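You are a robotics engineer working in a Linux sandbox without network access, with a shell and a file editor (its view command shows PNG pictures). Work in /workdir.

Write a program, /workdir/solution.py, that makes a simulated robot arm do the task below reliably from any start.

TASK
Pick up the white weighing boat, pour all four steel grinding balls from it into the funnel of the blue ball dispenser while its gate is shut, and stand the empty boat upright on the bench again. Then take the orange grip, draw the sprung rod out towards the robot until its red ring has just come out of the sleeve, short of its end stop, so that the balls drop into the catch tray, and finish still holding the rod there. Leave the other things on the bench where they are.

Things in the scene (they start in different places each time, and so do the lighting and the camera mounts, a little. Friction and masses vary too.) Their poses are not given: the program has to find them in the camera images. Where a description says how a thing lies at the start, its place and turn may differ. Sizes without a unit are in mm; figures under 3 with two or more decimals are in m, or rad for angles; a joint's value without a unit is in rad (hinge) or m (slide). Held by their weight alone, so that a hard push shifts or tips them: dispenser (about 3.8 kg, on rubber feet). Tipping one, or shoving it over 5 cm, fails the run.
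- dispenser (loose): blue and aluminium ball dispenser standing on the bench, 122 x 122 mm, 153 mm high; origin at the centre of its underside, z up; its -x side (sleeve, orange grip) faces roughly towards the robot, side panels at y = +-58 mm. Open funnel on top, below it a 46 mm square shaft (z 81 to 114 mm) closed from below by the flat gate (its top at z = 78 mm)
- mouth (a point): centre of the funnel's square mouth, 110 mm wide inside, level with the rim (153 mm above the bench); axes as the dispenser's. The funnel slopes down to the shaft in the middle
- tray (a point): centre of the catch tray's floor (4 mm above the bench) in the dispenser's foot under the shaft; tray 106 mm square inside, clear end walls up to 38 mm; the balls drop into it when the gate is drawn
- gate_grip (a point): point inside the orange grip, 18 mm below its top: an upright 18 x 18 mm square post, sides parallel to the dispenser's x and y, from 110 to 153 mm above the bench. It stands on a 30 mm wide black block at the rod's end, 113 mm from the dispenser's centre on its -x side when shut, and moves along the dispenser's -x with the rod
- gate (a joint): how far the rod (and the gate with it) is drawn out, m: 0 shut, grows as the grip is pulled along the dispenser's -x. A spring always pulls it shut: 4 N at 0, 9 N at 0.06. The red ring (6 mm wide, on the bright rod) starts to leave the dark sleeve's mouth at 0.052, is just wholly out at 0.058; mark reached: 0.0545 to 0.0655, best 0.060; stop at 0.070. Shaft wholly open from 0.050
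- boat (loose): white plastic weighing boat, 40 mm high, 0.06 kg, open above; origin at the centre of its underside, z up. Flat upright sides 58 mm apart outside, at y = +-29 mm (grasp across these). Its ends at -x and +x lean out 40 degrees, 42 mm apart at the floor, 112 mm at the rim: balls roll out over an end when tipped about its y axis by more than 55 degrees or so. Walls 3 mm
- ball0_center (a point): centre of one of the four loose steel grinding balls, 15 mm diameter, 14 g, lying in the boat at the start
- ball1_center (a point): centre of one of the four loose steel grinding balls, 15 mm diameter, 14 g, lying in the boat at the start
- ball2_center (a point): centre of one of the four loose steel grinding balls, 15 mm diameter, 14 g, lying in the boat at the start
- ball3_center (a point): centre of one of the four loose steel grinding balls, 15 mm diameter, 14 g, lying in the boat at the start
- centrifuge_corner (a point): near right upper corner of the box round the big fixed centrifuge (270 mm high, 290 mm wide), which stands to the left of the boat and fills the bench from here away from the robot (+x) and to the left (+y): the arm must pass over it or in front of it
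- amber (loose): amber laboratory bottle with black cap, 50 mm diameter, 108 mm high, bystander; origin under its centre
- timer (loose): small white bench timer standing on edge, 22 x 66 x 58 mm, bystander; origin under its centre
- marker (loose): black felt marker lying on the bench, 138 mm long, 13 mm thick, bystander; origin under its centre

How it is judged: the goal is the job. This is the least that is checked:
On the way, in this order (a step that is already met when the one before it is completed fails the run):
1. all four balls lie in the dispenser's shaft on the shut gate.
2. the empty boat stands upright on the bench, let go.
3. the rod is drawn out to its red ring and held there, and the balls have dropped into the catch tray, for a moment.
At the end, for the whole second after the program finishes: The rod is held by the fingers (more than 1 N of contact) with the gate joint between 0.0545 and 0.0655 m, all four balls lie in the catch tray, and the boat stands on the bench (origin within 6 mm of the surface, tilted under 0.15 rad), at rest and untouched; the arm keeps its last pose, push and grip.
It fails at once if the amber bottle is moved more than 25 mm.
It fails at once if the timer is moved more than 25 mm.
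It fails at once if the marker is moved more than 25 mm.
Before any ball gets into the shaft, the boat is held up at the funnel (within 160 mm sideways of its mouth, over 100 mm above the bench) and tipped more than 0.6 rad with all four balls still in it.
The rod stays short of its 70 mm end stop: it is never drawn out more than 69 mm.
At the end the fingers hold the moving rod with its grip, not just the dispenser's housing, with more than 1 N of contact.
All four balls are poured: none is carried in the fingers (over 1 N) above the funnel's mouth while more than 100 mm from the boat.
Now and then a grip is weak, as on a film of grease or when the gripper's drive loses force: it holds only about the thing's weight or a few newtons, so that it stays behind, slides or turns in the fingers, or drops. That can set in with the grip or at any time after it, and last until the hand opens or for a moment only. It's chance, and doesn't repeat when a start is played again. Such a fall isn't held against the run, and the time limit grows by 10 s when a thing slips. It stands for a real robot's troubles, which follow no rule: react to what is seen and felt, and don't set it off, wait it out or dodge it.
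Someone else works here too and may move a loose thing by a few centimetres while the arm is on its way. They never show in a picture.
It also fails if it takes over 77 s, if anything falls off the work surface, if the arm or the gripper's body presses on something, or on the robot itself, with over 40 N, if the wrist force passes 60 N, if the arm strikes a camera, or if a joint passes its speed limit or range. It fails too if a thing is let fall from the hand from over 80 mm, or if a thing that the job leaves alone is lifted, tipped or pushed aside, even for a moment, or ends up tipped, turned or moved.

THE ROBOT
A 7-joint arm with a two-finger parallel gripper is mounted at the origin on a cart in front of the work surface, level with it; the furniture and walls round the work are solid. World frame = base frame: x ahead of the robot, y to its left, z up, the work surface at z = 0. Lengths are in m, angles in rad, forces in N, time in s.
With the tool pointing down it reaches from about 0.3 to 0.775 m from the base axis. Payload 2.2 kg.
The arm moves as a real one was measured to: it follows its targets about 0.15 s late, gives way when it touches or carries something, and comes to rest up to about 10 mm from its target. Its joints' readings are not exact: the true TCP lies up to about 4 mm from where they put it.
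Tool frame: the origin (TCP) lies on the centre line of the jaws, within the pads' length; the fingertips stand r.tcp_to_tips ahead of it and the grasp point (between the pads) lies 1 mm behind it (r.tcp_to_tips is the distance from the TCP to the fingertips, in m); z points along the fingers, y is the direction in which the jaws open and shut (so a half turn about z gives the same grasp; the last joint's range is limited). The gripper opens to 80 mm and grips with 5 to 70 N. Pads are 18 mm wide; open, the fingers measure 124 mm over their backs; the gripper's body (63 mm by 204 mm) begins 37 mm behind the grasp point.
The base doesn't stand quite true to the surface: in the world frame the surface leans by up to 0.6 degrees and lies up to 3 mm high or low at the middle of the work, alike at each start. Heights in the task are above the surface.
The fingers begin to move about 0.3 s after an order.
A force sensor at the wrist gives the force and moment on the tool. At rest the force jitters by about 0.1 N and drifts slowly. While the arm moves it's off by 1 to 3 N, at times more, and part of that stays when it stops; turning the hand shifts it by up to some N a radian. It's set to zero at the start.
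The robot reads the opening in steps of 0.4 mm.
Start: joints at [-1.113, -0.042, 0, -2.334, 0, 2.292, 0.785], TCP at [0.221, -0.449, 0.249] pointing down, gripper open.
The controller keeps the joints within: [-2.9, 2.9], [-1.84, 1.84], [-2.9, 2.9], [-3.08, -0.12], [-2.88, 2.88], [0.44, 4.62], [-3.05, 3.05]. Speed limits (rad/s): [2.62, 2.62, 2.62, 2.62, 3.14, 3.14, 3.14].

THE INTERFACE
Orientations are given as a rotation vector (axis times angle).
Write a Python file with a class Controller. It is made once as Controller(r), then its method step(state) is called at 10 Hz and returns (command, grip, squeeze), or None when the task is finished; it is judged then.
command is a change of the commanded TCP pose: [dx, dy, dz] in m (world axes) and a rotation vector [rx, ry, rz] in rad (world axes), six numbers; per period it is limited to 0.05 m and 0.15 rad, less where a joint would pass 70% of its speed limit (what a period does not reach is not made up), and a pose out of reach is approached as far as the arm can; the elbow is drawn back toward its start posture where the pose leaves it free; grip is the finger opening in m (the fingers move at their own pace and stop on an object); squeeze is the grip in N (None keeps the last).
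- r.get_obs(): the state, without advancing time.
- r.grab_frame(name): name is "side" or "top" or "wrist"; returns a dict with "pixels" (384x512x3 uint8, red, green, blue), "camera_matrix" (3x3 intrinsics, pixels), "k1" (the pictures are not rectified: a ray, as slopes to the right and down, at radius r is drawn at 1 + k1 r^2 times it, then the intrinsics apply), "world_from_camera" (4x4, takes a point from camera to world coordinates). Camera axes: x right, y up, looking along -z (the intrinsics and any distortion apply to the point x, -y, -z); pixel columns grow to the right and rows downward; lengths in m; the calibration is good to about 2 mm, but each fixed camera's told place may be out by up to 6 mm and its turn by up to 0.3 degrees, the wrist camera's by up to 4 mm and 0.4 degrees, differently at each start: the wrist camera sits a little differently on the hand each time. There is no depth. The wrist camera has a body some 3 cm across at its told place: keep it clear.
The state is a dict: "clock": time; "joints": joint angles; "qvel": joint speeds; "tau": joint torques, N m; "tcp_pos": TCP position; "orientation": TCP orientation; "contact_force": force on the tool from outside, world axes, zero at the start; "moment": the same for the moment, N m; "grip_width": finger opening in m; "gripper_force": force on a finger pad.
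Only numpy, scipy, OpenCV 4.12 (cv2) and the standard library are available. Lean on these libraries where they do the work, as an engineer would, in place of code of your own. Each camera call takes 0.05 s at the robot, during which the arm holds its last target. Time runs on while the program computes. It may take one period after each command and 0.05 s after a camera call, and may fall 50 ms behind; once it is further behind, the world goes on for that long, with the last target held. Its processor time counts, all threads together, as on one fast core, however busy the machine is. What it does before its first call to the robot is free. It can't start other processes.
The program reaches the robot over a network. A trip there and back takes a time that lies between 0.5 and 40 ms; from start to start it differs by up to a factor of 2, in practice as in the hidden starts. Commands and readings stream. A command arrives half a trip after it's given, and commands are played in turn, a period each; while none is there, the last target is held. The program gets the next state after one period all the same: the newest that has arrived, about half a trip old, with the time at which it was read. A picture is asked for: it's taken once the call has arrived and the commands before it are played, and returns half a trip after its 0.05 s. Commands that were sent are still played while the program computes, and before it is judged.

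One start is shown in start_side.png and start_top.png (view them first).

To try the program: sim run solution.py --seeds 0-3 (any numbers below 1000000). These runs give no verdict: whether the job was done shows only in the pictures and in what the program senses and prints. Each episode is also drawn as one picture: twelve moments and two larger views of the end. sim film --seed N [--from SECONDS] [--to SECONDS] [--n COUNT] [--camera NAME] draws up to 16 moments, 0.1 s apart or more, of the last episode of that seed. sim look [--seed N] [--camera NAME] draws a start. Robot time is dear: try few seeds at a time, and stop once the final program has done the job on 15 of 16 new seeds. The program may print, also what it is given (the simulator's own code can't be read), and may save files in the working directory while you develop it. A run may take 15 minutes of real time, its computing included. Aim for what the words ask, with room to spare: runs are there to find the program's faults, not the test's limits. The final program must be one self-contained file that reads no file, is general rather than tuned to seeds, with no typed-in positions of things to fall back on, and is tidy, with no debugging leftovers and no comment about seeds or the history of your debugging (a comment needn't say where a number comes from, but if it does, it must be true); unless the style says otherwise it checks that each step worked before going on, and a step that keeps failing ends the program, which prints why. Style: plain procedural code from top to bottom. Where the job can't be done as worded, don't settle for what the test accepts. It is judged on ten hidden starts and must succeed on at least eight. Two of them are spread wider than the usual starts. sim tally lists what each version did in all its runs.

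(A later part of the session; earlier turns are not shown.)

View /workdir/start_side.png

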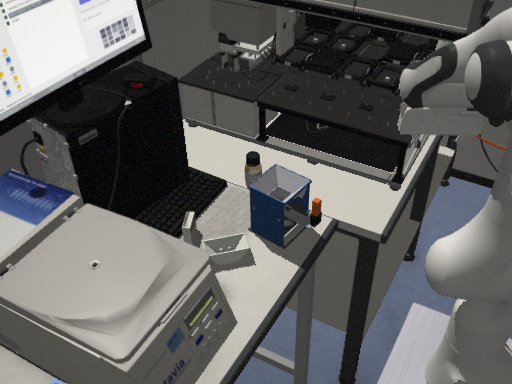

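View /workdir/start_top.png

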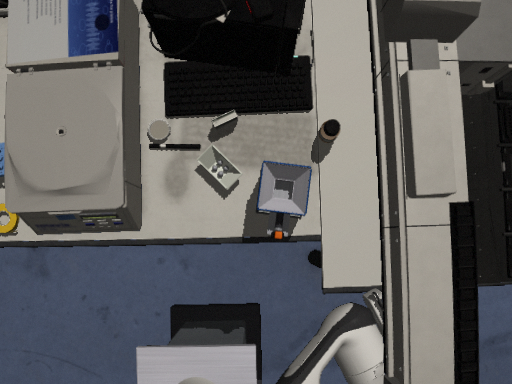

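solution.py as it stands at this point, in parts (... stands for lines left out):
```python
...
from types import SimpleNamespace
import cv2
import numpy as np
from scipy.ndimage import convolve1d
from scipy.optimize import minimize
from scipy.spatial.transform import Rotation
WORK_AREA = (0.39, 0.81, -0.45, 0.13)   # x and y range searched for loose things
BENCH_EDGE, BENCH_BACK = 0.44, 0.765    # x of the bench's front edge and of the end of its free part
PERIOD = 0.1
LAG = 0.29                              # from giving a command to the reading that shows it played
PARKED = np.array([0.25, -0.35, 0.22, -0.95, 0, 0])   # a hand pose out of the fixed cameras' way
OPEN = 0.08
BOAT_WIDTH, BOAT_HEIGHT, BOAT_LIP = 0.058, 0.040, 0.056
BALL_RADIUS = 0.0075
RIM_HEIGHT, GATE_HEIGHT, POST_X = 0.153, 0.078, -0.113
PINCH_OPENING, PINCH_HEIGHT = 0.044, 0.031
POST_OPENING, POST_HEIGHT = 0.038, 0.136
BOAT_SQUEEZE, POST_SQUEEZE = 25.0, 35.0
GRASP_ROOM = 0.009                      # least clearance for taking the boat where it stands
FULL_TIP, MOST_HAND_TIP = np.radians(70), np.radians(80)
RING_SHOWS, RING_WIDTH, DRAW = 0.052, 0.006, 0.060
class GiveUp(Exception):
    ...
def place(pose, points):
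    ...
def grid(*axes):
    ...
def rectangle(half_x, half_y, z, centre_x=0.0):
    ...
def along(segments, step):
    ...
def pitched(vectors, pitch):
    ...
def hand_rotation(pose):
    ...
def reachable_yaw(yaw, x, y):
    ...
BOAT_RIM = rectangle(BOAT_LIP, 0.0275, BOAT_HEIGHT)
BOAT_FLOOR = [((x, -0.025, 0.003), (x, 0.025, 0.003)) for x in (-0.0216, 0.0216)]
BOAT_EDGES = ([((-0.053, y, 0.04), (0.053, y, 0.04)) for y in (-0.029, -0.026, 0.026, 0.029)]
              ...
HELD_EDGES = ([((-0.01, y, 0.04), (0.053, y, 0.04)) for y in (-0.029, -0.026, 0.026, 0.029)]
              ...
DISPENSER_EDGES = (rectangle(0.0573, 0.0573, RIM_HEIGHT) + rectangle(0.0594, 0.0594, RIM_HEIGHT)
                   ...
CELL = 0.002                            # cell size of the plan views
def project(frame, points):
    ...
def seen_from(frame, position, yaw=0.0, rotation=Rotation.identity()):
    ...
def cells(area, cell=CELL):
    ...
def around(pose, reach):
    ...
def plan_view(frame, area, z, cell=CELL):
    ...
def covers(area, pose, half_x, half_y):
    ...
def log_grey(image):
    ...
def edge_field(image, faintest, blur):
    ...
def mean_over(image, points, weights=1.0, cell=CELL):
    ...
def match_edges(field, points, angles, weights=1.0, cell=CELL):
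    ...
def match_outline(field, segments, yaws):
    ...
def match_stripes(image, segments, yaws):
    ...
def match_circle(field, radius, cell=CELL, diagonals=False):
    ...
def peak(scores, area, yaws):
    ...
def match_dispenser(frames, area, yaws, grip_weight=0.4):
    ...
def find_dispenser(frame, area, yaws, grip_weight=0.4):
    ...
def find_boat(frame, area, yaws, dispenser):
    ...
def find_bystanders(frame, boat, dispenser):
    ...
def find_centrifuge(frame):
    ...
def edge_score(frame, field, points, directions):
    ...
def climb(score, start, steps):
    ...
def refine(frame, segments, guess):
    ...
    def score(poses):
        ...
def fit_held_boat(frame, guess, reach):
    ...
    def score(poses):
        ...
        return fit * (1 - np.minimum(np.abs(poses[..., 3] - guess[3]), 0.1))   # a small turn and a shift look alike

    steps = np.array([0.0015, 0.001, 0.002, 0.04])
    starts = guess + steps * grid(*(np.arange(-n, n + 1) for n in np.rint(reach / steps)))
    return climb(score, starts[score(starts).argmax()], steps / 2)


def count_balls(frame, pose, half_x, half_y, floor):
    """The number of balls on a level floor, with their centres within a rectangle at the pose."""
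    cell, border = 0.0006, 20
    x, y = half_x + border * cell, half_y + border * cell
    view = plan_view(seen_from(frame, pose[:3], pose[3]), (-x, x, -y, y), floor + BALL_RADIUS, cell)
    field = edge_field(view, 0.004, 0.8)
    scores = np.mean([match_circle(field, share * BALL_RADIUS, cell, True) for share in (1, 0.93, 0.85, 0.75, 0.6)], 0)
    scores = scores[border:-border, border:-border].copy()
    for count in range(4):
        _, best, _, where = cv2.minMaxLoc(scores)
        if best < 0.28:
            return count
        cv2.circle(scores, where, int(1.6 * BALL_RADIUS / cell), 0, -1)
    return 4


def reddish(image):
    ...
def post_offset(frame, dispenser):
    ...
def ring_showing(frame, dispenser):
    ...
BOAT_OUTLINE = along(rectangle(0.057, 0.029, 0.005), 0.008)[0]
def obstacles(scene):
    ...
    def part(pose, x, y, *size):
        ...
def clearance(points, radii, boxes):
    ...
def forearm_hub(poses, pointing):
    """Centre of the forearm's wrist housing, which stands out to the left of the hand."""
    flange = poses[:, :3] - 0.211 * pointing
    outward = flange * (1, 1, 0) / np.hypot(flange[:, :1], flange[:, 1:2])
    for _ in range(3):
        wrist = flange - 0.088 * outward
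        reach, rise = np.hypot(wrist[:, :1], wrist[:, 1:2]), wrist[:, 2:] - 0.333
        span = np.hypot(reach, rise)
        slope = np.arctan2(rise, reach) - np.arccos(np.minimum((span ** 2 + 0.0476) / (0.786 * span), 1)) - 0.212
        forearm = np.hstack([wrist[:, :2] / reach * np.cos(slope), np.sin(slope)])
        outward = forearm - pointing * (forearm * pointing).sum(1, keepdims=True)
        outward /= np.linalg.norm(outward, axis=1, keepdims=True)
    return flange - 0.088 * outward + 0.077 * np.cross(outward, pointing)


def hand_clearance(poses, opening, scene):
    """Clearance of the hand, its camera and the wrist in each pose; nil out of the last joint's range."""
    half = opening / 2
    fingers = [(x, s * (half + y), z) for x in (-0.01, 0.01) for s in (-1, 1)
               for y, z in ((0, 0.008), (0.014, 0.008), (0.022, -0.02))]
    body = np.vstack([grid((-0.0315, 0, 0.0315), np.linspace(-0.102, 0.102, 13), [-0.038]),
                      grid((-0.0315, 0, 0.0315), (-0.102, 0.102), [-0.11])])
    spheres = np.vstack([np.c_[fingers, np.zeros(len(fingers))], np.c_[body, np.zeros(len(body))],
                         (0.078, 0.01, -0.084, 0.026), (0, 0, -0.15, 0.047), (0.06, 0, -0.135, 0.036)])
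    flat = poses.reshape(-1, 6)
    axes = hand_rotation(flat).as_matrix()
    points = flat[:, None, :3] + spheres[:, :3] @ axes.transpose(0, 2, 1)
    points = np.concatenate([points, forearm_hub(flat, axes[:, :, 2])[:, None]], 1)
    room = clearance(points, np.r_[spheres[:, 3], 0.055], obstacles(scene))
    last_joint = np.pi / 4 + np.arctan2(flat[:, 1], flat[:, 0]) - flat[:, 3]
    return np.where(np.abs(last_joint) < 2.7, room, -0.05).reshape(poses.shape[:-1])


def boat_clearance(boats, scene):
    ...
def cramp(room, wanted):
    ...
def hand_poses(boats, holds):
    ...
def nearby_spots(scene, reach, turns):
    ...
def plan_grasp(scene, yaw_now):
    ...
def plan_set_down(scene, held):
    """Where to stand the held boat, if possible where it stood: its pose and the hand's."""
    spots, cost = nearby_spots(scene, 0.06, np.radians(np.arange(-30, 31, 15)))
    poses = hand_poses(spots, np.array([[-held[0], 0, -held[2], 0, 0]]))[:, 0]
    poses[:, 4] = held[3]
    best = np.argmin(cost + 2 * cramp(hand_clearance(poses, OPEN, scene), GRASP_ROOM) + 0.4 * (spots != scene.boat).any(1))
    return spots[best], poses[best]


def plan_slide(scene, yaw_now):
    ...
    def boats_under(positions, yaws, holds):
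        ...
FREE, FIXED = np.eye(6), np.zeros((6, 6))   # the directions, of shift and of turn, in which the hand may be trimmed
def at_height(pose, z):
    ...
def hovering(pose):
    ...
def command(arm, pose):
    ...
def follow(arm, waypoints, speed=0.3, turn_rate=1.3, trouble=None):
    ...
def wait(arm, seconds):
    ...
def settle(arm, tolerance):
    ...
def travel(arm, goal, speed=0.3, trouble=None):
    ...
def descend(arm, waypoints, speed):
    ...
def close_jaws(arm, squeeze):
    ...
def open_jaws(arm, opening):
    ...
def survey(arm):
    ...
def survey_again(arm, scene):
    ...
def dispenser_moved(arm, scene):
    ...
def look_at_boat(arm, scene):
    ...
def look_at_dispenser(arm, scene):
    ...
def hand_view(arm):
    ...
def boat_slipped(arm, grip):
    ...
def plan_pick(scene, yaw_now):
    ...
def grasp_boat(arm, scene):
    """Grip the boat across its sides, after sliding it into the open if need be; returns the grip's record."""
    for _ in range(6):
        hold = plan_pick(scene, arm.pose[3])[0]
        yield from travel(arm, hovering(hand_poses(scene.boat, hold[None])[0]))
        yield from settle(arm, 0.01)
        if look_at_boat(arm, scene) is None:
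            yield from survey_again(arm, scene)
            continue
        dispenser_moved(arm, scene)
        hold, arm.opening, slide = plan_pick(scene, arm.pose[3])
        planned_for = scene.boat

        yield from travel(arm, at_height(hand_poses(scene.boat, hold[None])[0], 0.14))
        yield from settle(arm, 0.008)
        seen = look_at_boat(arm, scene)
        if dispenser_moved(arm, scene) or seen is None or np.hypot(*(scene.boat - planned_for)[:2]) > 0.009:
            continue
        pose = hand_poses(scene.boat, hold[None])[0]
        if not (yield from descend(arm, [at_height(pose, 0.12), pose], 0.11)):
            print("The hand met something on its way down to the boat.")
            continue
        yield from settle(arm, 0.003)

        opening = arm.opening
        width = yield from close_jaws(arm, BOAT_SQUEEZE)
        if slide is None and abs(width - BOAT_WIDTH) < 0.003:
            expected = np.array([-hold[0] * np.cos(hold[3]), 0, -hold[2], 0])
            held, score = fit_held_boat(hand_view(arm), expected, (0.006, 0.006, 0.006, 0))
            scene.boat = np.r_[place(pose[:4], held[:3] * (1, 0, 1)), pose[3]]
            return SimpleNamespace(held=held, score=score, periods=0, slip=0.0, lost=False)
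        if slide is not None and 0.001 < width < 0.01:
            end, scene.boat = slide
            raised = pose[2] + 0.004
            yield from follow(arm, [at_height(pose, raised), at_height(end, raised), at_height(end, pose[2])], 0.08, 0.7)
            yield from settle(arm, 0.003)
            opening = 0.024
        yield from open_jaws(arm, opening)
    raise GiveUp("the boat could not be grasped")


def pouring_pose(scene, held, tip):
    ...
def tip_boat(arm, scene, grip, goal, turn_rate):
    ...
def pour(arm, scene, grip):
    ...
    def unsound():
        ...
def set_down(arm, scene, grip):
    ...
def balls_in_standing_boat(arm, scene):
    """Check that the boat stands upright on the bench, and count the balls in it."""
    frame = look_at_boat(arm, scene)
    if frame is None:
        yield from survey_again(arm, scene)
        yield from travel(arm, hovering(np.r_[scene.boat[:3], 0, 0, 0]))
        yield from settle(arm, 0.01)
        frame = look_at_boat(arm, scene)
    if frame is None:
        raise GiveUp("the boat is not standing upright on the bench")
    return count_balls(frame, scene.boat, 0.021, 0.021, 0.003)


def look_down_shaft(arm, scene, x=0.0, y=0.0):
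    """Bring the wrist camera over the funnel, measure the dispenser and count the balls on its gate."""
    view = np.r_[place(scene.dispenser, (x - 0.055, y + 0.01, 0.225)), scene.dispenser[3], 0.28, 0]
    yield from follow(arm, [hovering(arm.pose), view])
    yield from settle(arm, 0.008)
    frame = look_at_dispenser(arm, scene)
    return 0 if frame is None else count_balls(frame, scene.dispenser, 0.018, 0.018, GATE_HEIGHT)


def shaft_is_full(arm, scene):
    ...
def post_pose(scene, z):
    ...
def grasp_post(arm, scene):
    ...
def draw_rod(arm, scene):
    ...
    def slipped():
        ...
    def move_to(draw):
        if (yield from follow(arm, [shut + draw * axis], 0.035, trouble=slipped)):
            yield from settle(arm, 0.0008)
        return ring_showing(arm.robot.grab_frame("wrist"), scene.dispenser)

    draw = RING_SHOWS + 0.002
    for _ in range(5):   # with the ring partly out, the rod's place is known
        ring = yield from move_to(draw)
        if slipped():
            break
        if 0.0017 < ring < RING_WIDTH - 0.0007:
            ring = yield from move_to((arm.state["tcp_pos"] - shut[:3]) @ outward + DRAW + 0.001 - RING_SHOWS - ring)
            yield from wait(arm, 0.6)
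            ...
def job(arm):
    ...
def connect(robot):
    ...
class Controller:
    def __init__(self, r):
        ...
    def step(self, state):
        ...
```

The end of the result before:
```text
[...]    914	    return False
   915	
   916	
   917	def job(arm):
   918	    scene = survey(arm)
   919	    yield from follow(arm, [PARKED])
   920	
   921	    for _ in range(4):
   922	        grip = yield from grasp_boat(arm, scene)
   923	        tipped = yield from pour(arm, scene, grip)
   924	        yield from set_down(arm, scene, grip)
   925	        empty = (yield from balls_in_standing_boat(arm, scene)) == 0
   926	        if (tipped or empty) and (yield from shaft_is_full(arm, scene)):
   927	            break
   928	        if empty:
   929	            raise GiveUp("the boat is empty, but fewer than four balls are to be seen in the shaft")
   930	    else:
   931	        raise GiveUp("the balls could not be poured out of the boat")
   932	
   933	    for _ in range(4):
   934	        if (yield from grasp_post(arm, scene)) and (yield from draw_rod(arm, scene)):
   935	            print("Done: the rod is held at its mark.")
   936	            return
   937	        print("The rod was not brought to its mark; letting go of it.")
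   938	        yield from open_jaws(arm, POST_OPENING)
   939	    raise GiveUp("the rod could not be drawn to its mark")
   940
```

```bash
cd /workdir && cp solution.py solution_before_tidy.py && python - <<'E'
s=open('solution.py').read()
def rep(a,b):
    global s
    assert s.count(a)==1,(a,s.count(a))
    s=s.replace(a,b)
rep('''    best = np.argmin(cost + 2 * cramp(hand_clearance(poses, OPEN, scene), GRASP_ROOM) + 0.4 * (spots != scene.boat).any(1))
''','''    elsewhere = (spots != scene.boat).any(1)
    best = np.argmin(cost + 2 * cramp(hand_clearance(poses, OPEN, scene), GRASP_ROOM) + 0.4 * elsewhere)
''')
rep('''            raised = pose[2] + 0.004
            yield from follow(arm, [at_height(pose, raised), at_height(end, raised), at_height(end, pose[2])], 0.08, 0.7)
''','''            path = [at_height(pose, pose[2] + 0.004), at_height(end, pose[2] + 0.004), at_height(end, pose[2])]
            yield from follow(arm, path, 0.08, 0.7)
''')
rep('''in each pose; nil out of the last joint's range."""''','''in each pose; negative out of the last joint's range."""''')
rep('''    """Centre of the forearm's wrist housing, which stands out to the left of the hand."""
''','''    """Centre of the forearm's wrist housing, which stands out to the left of the hand.

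    The forearm's slope follows from the triangle of shoulder, elbow and wrist, with the elbow up.
    """
''')
rep('''def count_balls(frame, pose, half_x, half_y, floor):
    """The number of balls on a level floor, with their centres within a rectangle at the pose."""
    cell, border = 0.0006, 20
    x, y = half_x + border * cell, half_y + border * cell
    view = plan_view(seen_from(frame, pose[:3], pose[3]), (-x, x, -y, y), floor + BALL_RADIUS, cell)
''','''def count_balls(frame, pose, half_side, floor):
    """The number of balls on a level floor, with their centres within a square at the pose."""
    cell, border = 0.0006, 20
    area = around((0, 0), half_side + border * cell)
    view = plan_view(seen_from(frame, pose[:3], pose[3]), area, floor + BALL_RADIUS, cell)
''')
rep('scene.boat, 0.021, 0.021, 0.003)','scene.boat, 0.021, 0.003)')
rep('scene.dispenser, 0.018, 0.018, GATE_HEIGHT)','scene.dispenser, 0.018, GATE_HEIGHT)')
rep('''            ring = yield from move_to((arm.state["tcp_pos"] - shut[:3]) @ outward + DRAW + 0.001 - RING_SHOWS - ring)
''','''            to_go = DRAW - RING_SHOWS - ring + 0.001   # the arm stops a little short against the spring
            ring = yield from move_to((arm.state["tcp_pos"] - shut[:3]) @ outward + to_go)
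''')
open('solution.py','w').write(s)
E
awk 'length>120' solution.py; sed -n '940,$p' solution.py; python -m pyflakes solution.py 2>&1 | head; sim run solution.py --seeds 200-203
```

```text
            print("Done: the rod is held at its mark.")
            return
        print("The rod was not brought to its mark; letting go of it.")
        yield from open_jaws(arm, POST_OPENING)
    raise GiveUp("the rod could not be drawn to its mark")


def connect(robot):
    """The record of the arm: its latest state, the pose wanted of it and what has been sent."""
    state = robot.get_obs()
    rotation = Rotation.from_rotvec(state["orientation"])
    forward = rotation.apply((1, 0, 0))
    pose = np.r_[state["tcp_pos"], np.arctan2(forward[1], forward[0]), 0, 0]
    upright = rotation * Rotation.from_rotvec([np.pi, 0, 0])
    camera = seen_from(robot.grab_frame("wrist"), state["tcp_pos"], rotation=upright)["world_from_camera"]
    return SimpleNamespace(robot=robot, state=state, pose=pose, history=[np.r_[state["clock"], pose]],
                           trim=np.zeros(6), freedom=FREE, rising=0.0, sent_position=pose[:3], sent_rotation=rotation,
                           opening=OPEN, squeeze=20.0, hand_from_camera=camera)


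class Controller:
    def __init__(self, r):
        self.arm = connect(r)
        self.commands = job(self.arm)

    def step(self, state):
        self.arm.state = state
        try:
            return next(self.commands, None)
        except GiveUp as reason:
            print("Stopped:", reason)
            return None
seed 200: ran (42.28 s, 1.79 s of it while the program computed)
  peaks (forces smoothed over 0.04 s; joint_speed as a share of its limit): {'wrist_N': 9.3, 'joint_speed': 0.54}
  printed:
    Done: the rod is held at its mark.
seed 201: ran (45.56 s, 1.8 s of it while the program computed)
  peaks (forces smoothed over 0.04 s; joint_speed as a share of its limit): {'wrist_N': 9.26, 'joint_speed': 0.57}
  printed:
    Done: the rod is held at its mark.
seed 202: ran (52.32 s, 2.11 s of it while the program computed)
  peaks (forces smoothed over 0.04 s; joint_speed as a share of its limit): {'wrist_N': 9.6, 'joint_speed': 0.55}
  printed:
    The boat has slipped 4 mm in the jaws.
    Done: the rod is held at its mark.
seed 203: ran (57.09 s, 2.94 s of it while the program computed)
  peaks (forces smoothed over 0.04 s; joint_speed as a share of its limit): {'wrist_N': 9.38, 'joint_speed': 0.55}; upsets: ['dispenser was moved 23 mm at 7.4 s']
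  printed:
    The grip on the boat is unsound; putting it down.
    Done: the rod is held at its mark.
seed 200 drawn, picture: /workdir/pics/film_31_200.png
seed 201 drawn, picture: /workdir/pics/film_31_201.png
seed 202 drawn, picture: /workdir/pics/film_31_202.png
seed 203 drawn, picture: /workdir/pics/film_31_203.png
4 run
```

View /workdir/pics/film_31_202.png

View /workdir/pics/film_31_203.png

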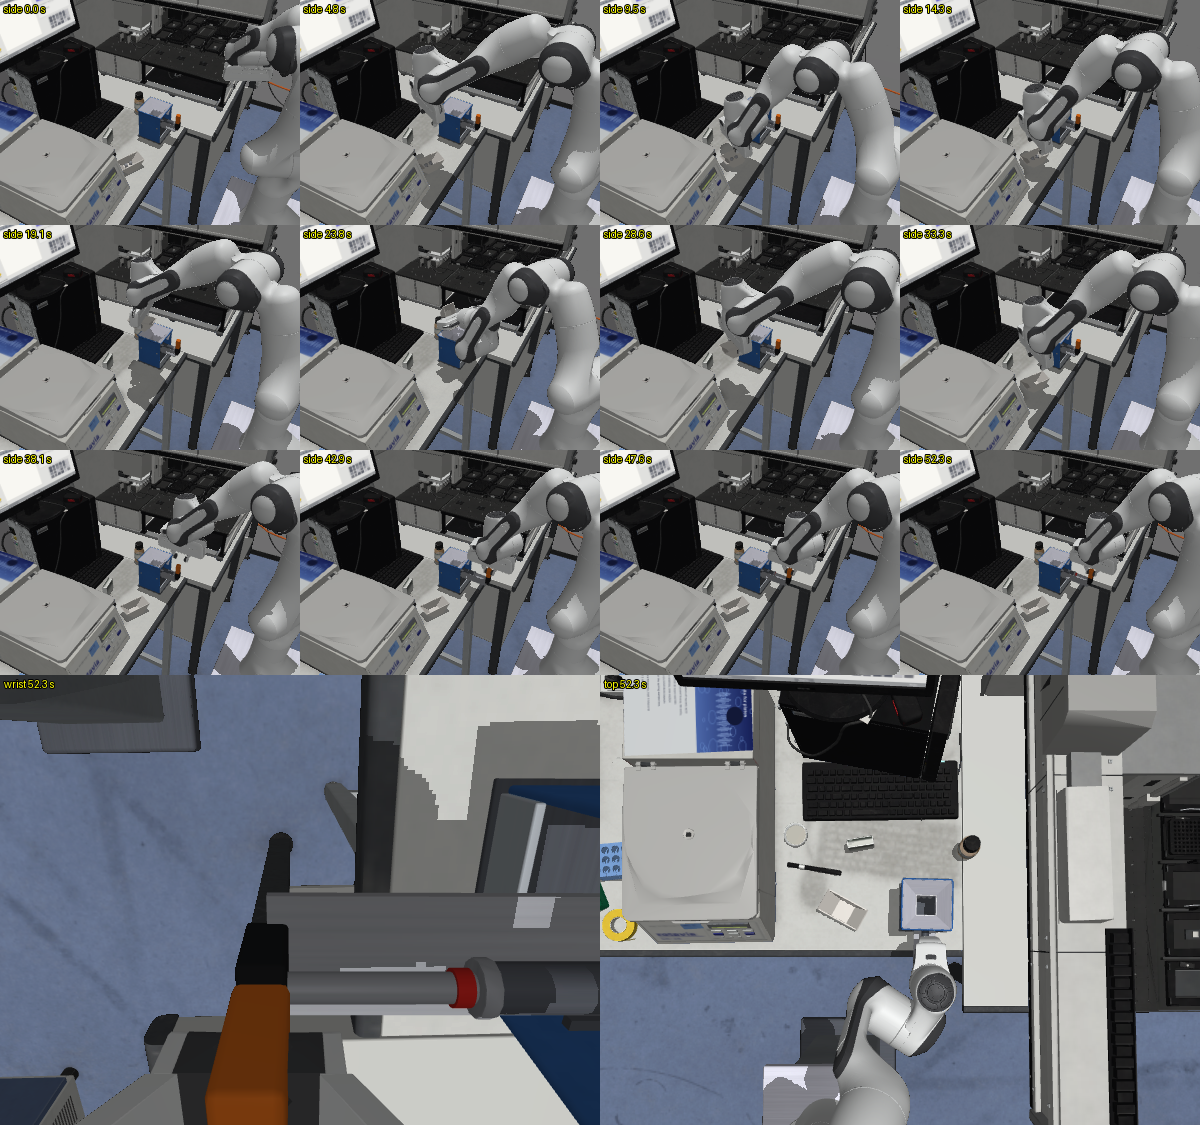

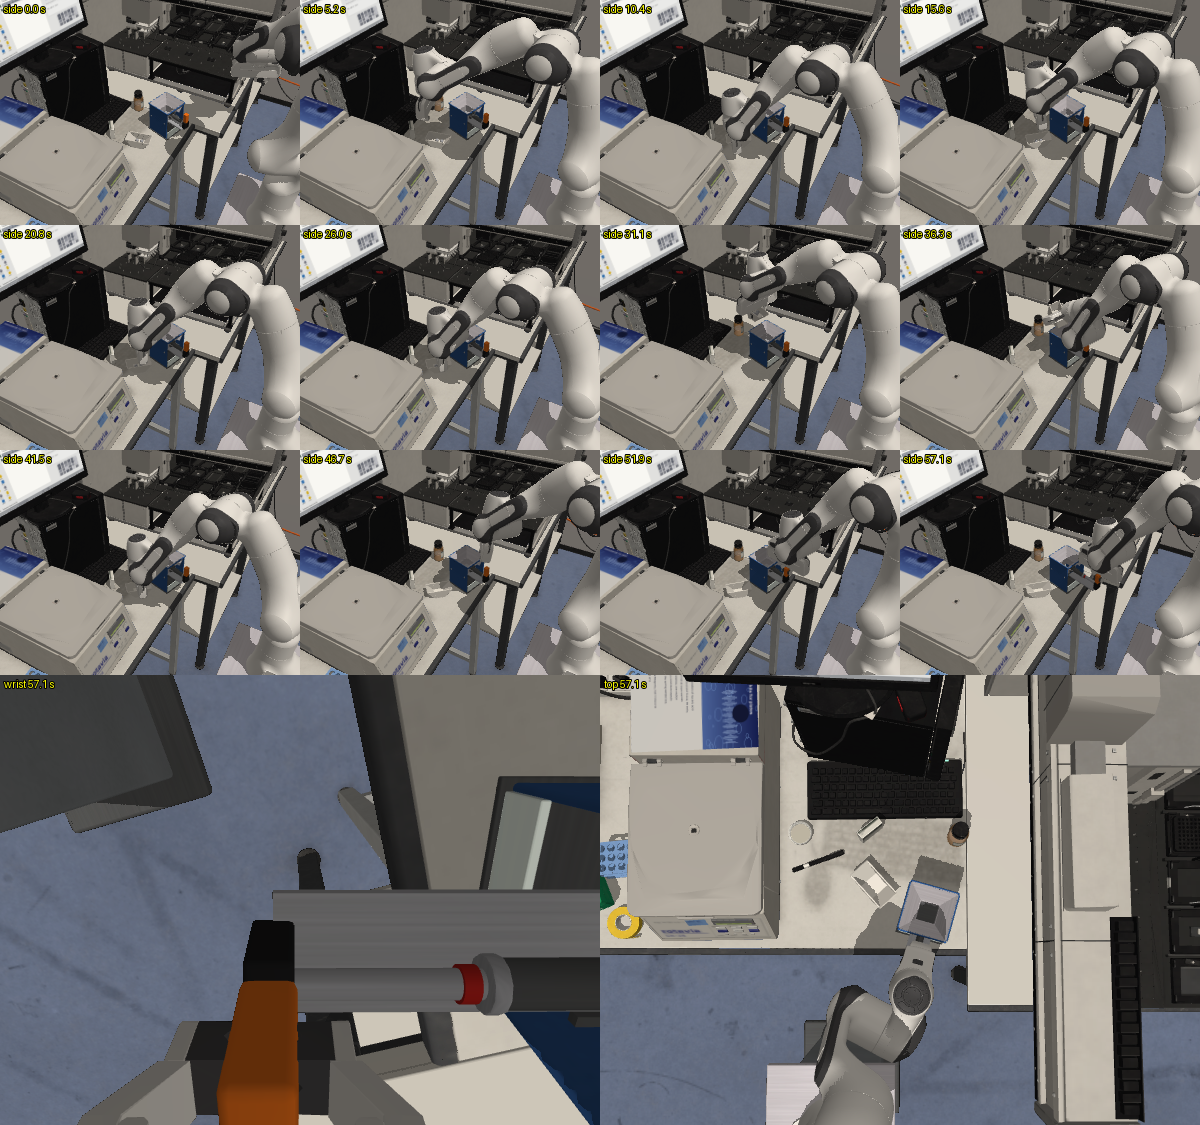

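```bash
cd /workdir && sim run solution.py --seeds 204-209
```

```text
seed 204: ran (38.93 s, 1.82 s of it while the program computed)
  peaks (forces smoothed over 0.04 s; joint_speed as a share of its limit): {'wrist_N': 9.32, 'joint_speed': 0.54}
  printed:
    Done: the rod is held at its mark.
seed 205: ran (39.1 s, 1.67 s of it while the program computed)
  peaks (forces smoothed over 0.04 s; joint_speed as a share of its limit): {'wrist_N': 9.65, 'joint_speed': 0.55}; upsets: ['dispenser was moved 21 mm at 7.3 s']
  printed:
    Done: the rod is held at its mark.
seed 206: ran (47.66 s, 2.33 s of it while the program computed)
  peaks (forces smoothed over 0.04 s; joint_speed as a share of its limit): {'wrist_N': 9.33, 'joint_speed': 0.55}
  printed:
    Done: the rod is held at its mark.
seed 207: ran (50.88 s, 2.47 s of it while the program computed)
  peaks (forces smoothed over 0.04 s; joint_speed as a share of its limit): {'wrist_N': 9.32, 'joint_speed': 0.55}; upsets: ['dispenser was moved 16 mm at 2.9 s']
  printed:
    The grip on the boat is unsound; putting it down.
    The boat has slipped 3 mm in the jaws.
    Done: the rod is held at its mark.
seed 208: ran (38.87 s, 1.7 s of it while the program computed)
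  peaks (forces smoothed over 0.04 s; joint_speed as a share of its limit): {'wrist_N': 9.39, 'joint_speed': 0.61}
  printed:
    Done: the rod is held at its mark.
seed 209: ran (39.29 s, 1.67 s of it while the program computed)
  peaks (forces smoothed over 0.04 s; joint_speed as a share of its limit): {'wrist_N': 9.35, 'joint_speed': 0.54}
  printed:
    Done: the rod is held at its mark.
seed 204 drawn, picture: /workdir/pics/film_37_204.png
seed 205 drawn, picture: /workdir/pics/film_37_205.png
seed 206 drawn, picture: /workdir/pics/film_37_206.png
seed 207 drawn, picture: /workdir/pics/film_37_207.png
seed 208 drawn, picture: /workdir/pics/film_37_208.png
seed 209 drawn, picture: /workdir/pics/film_37_209.png
6 run
```

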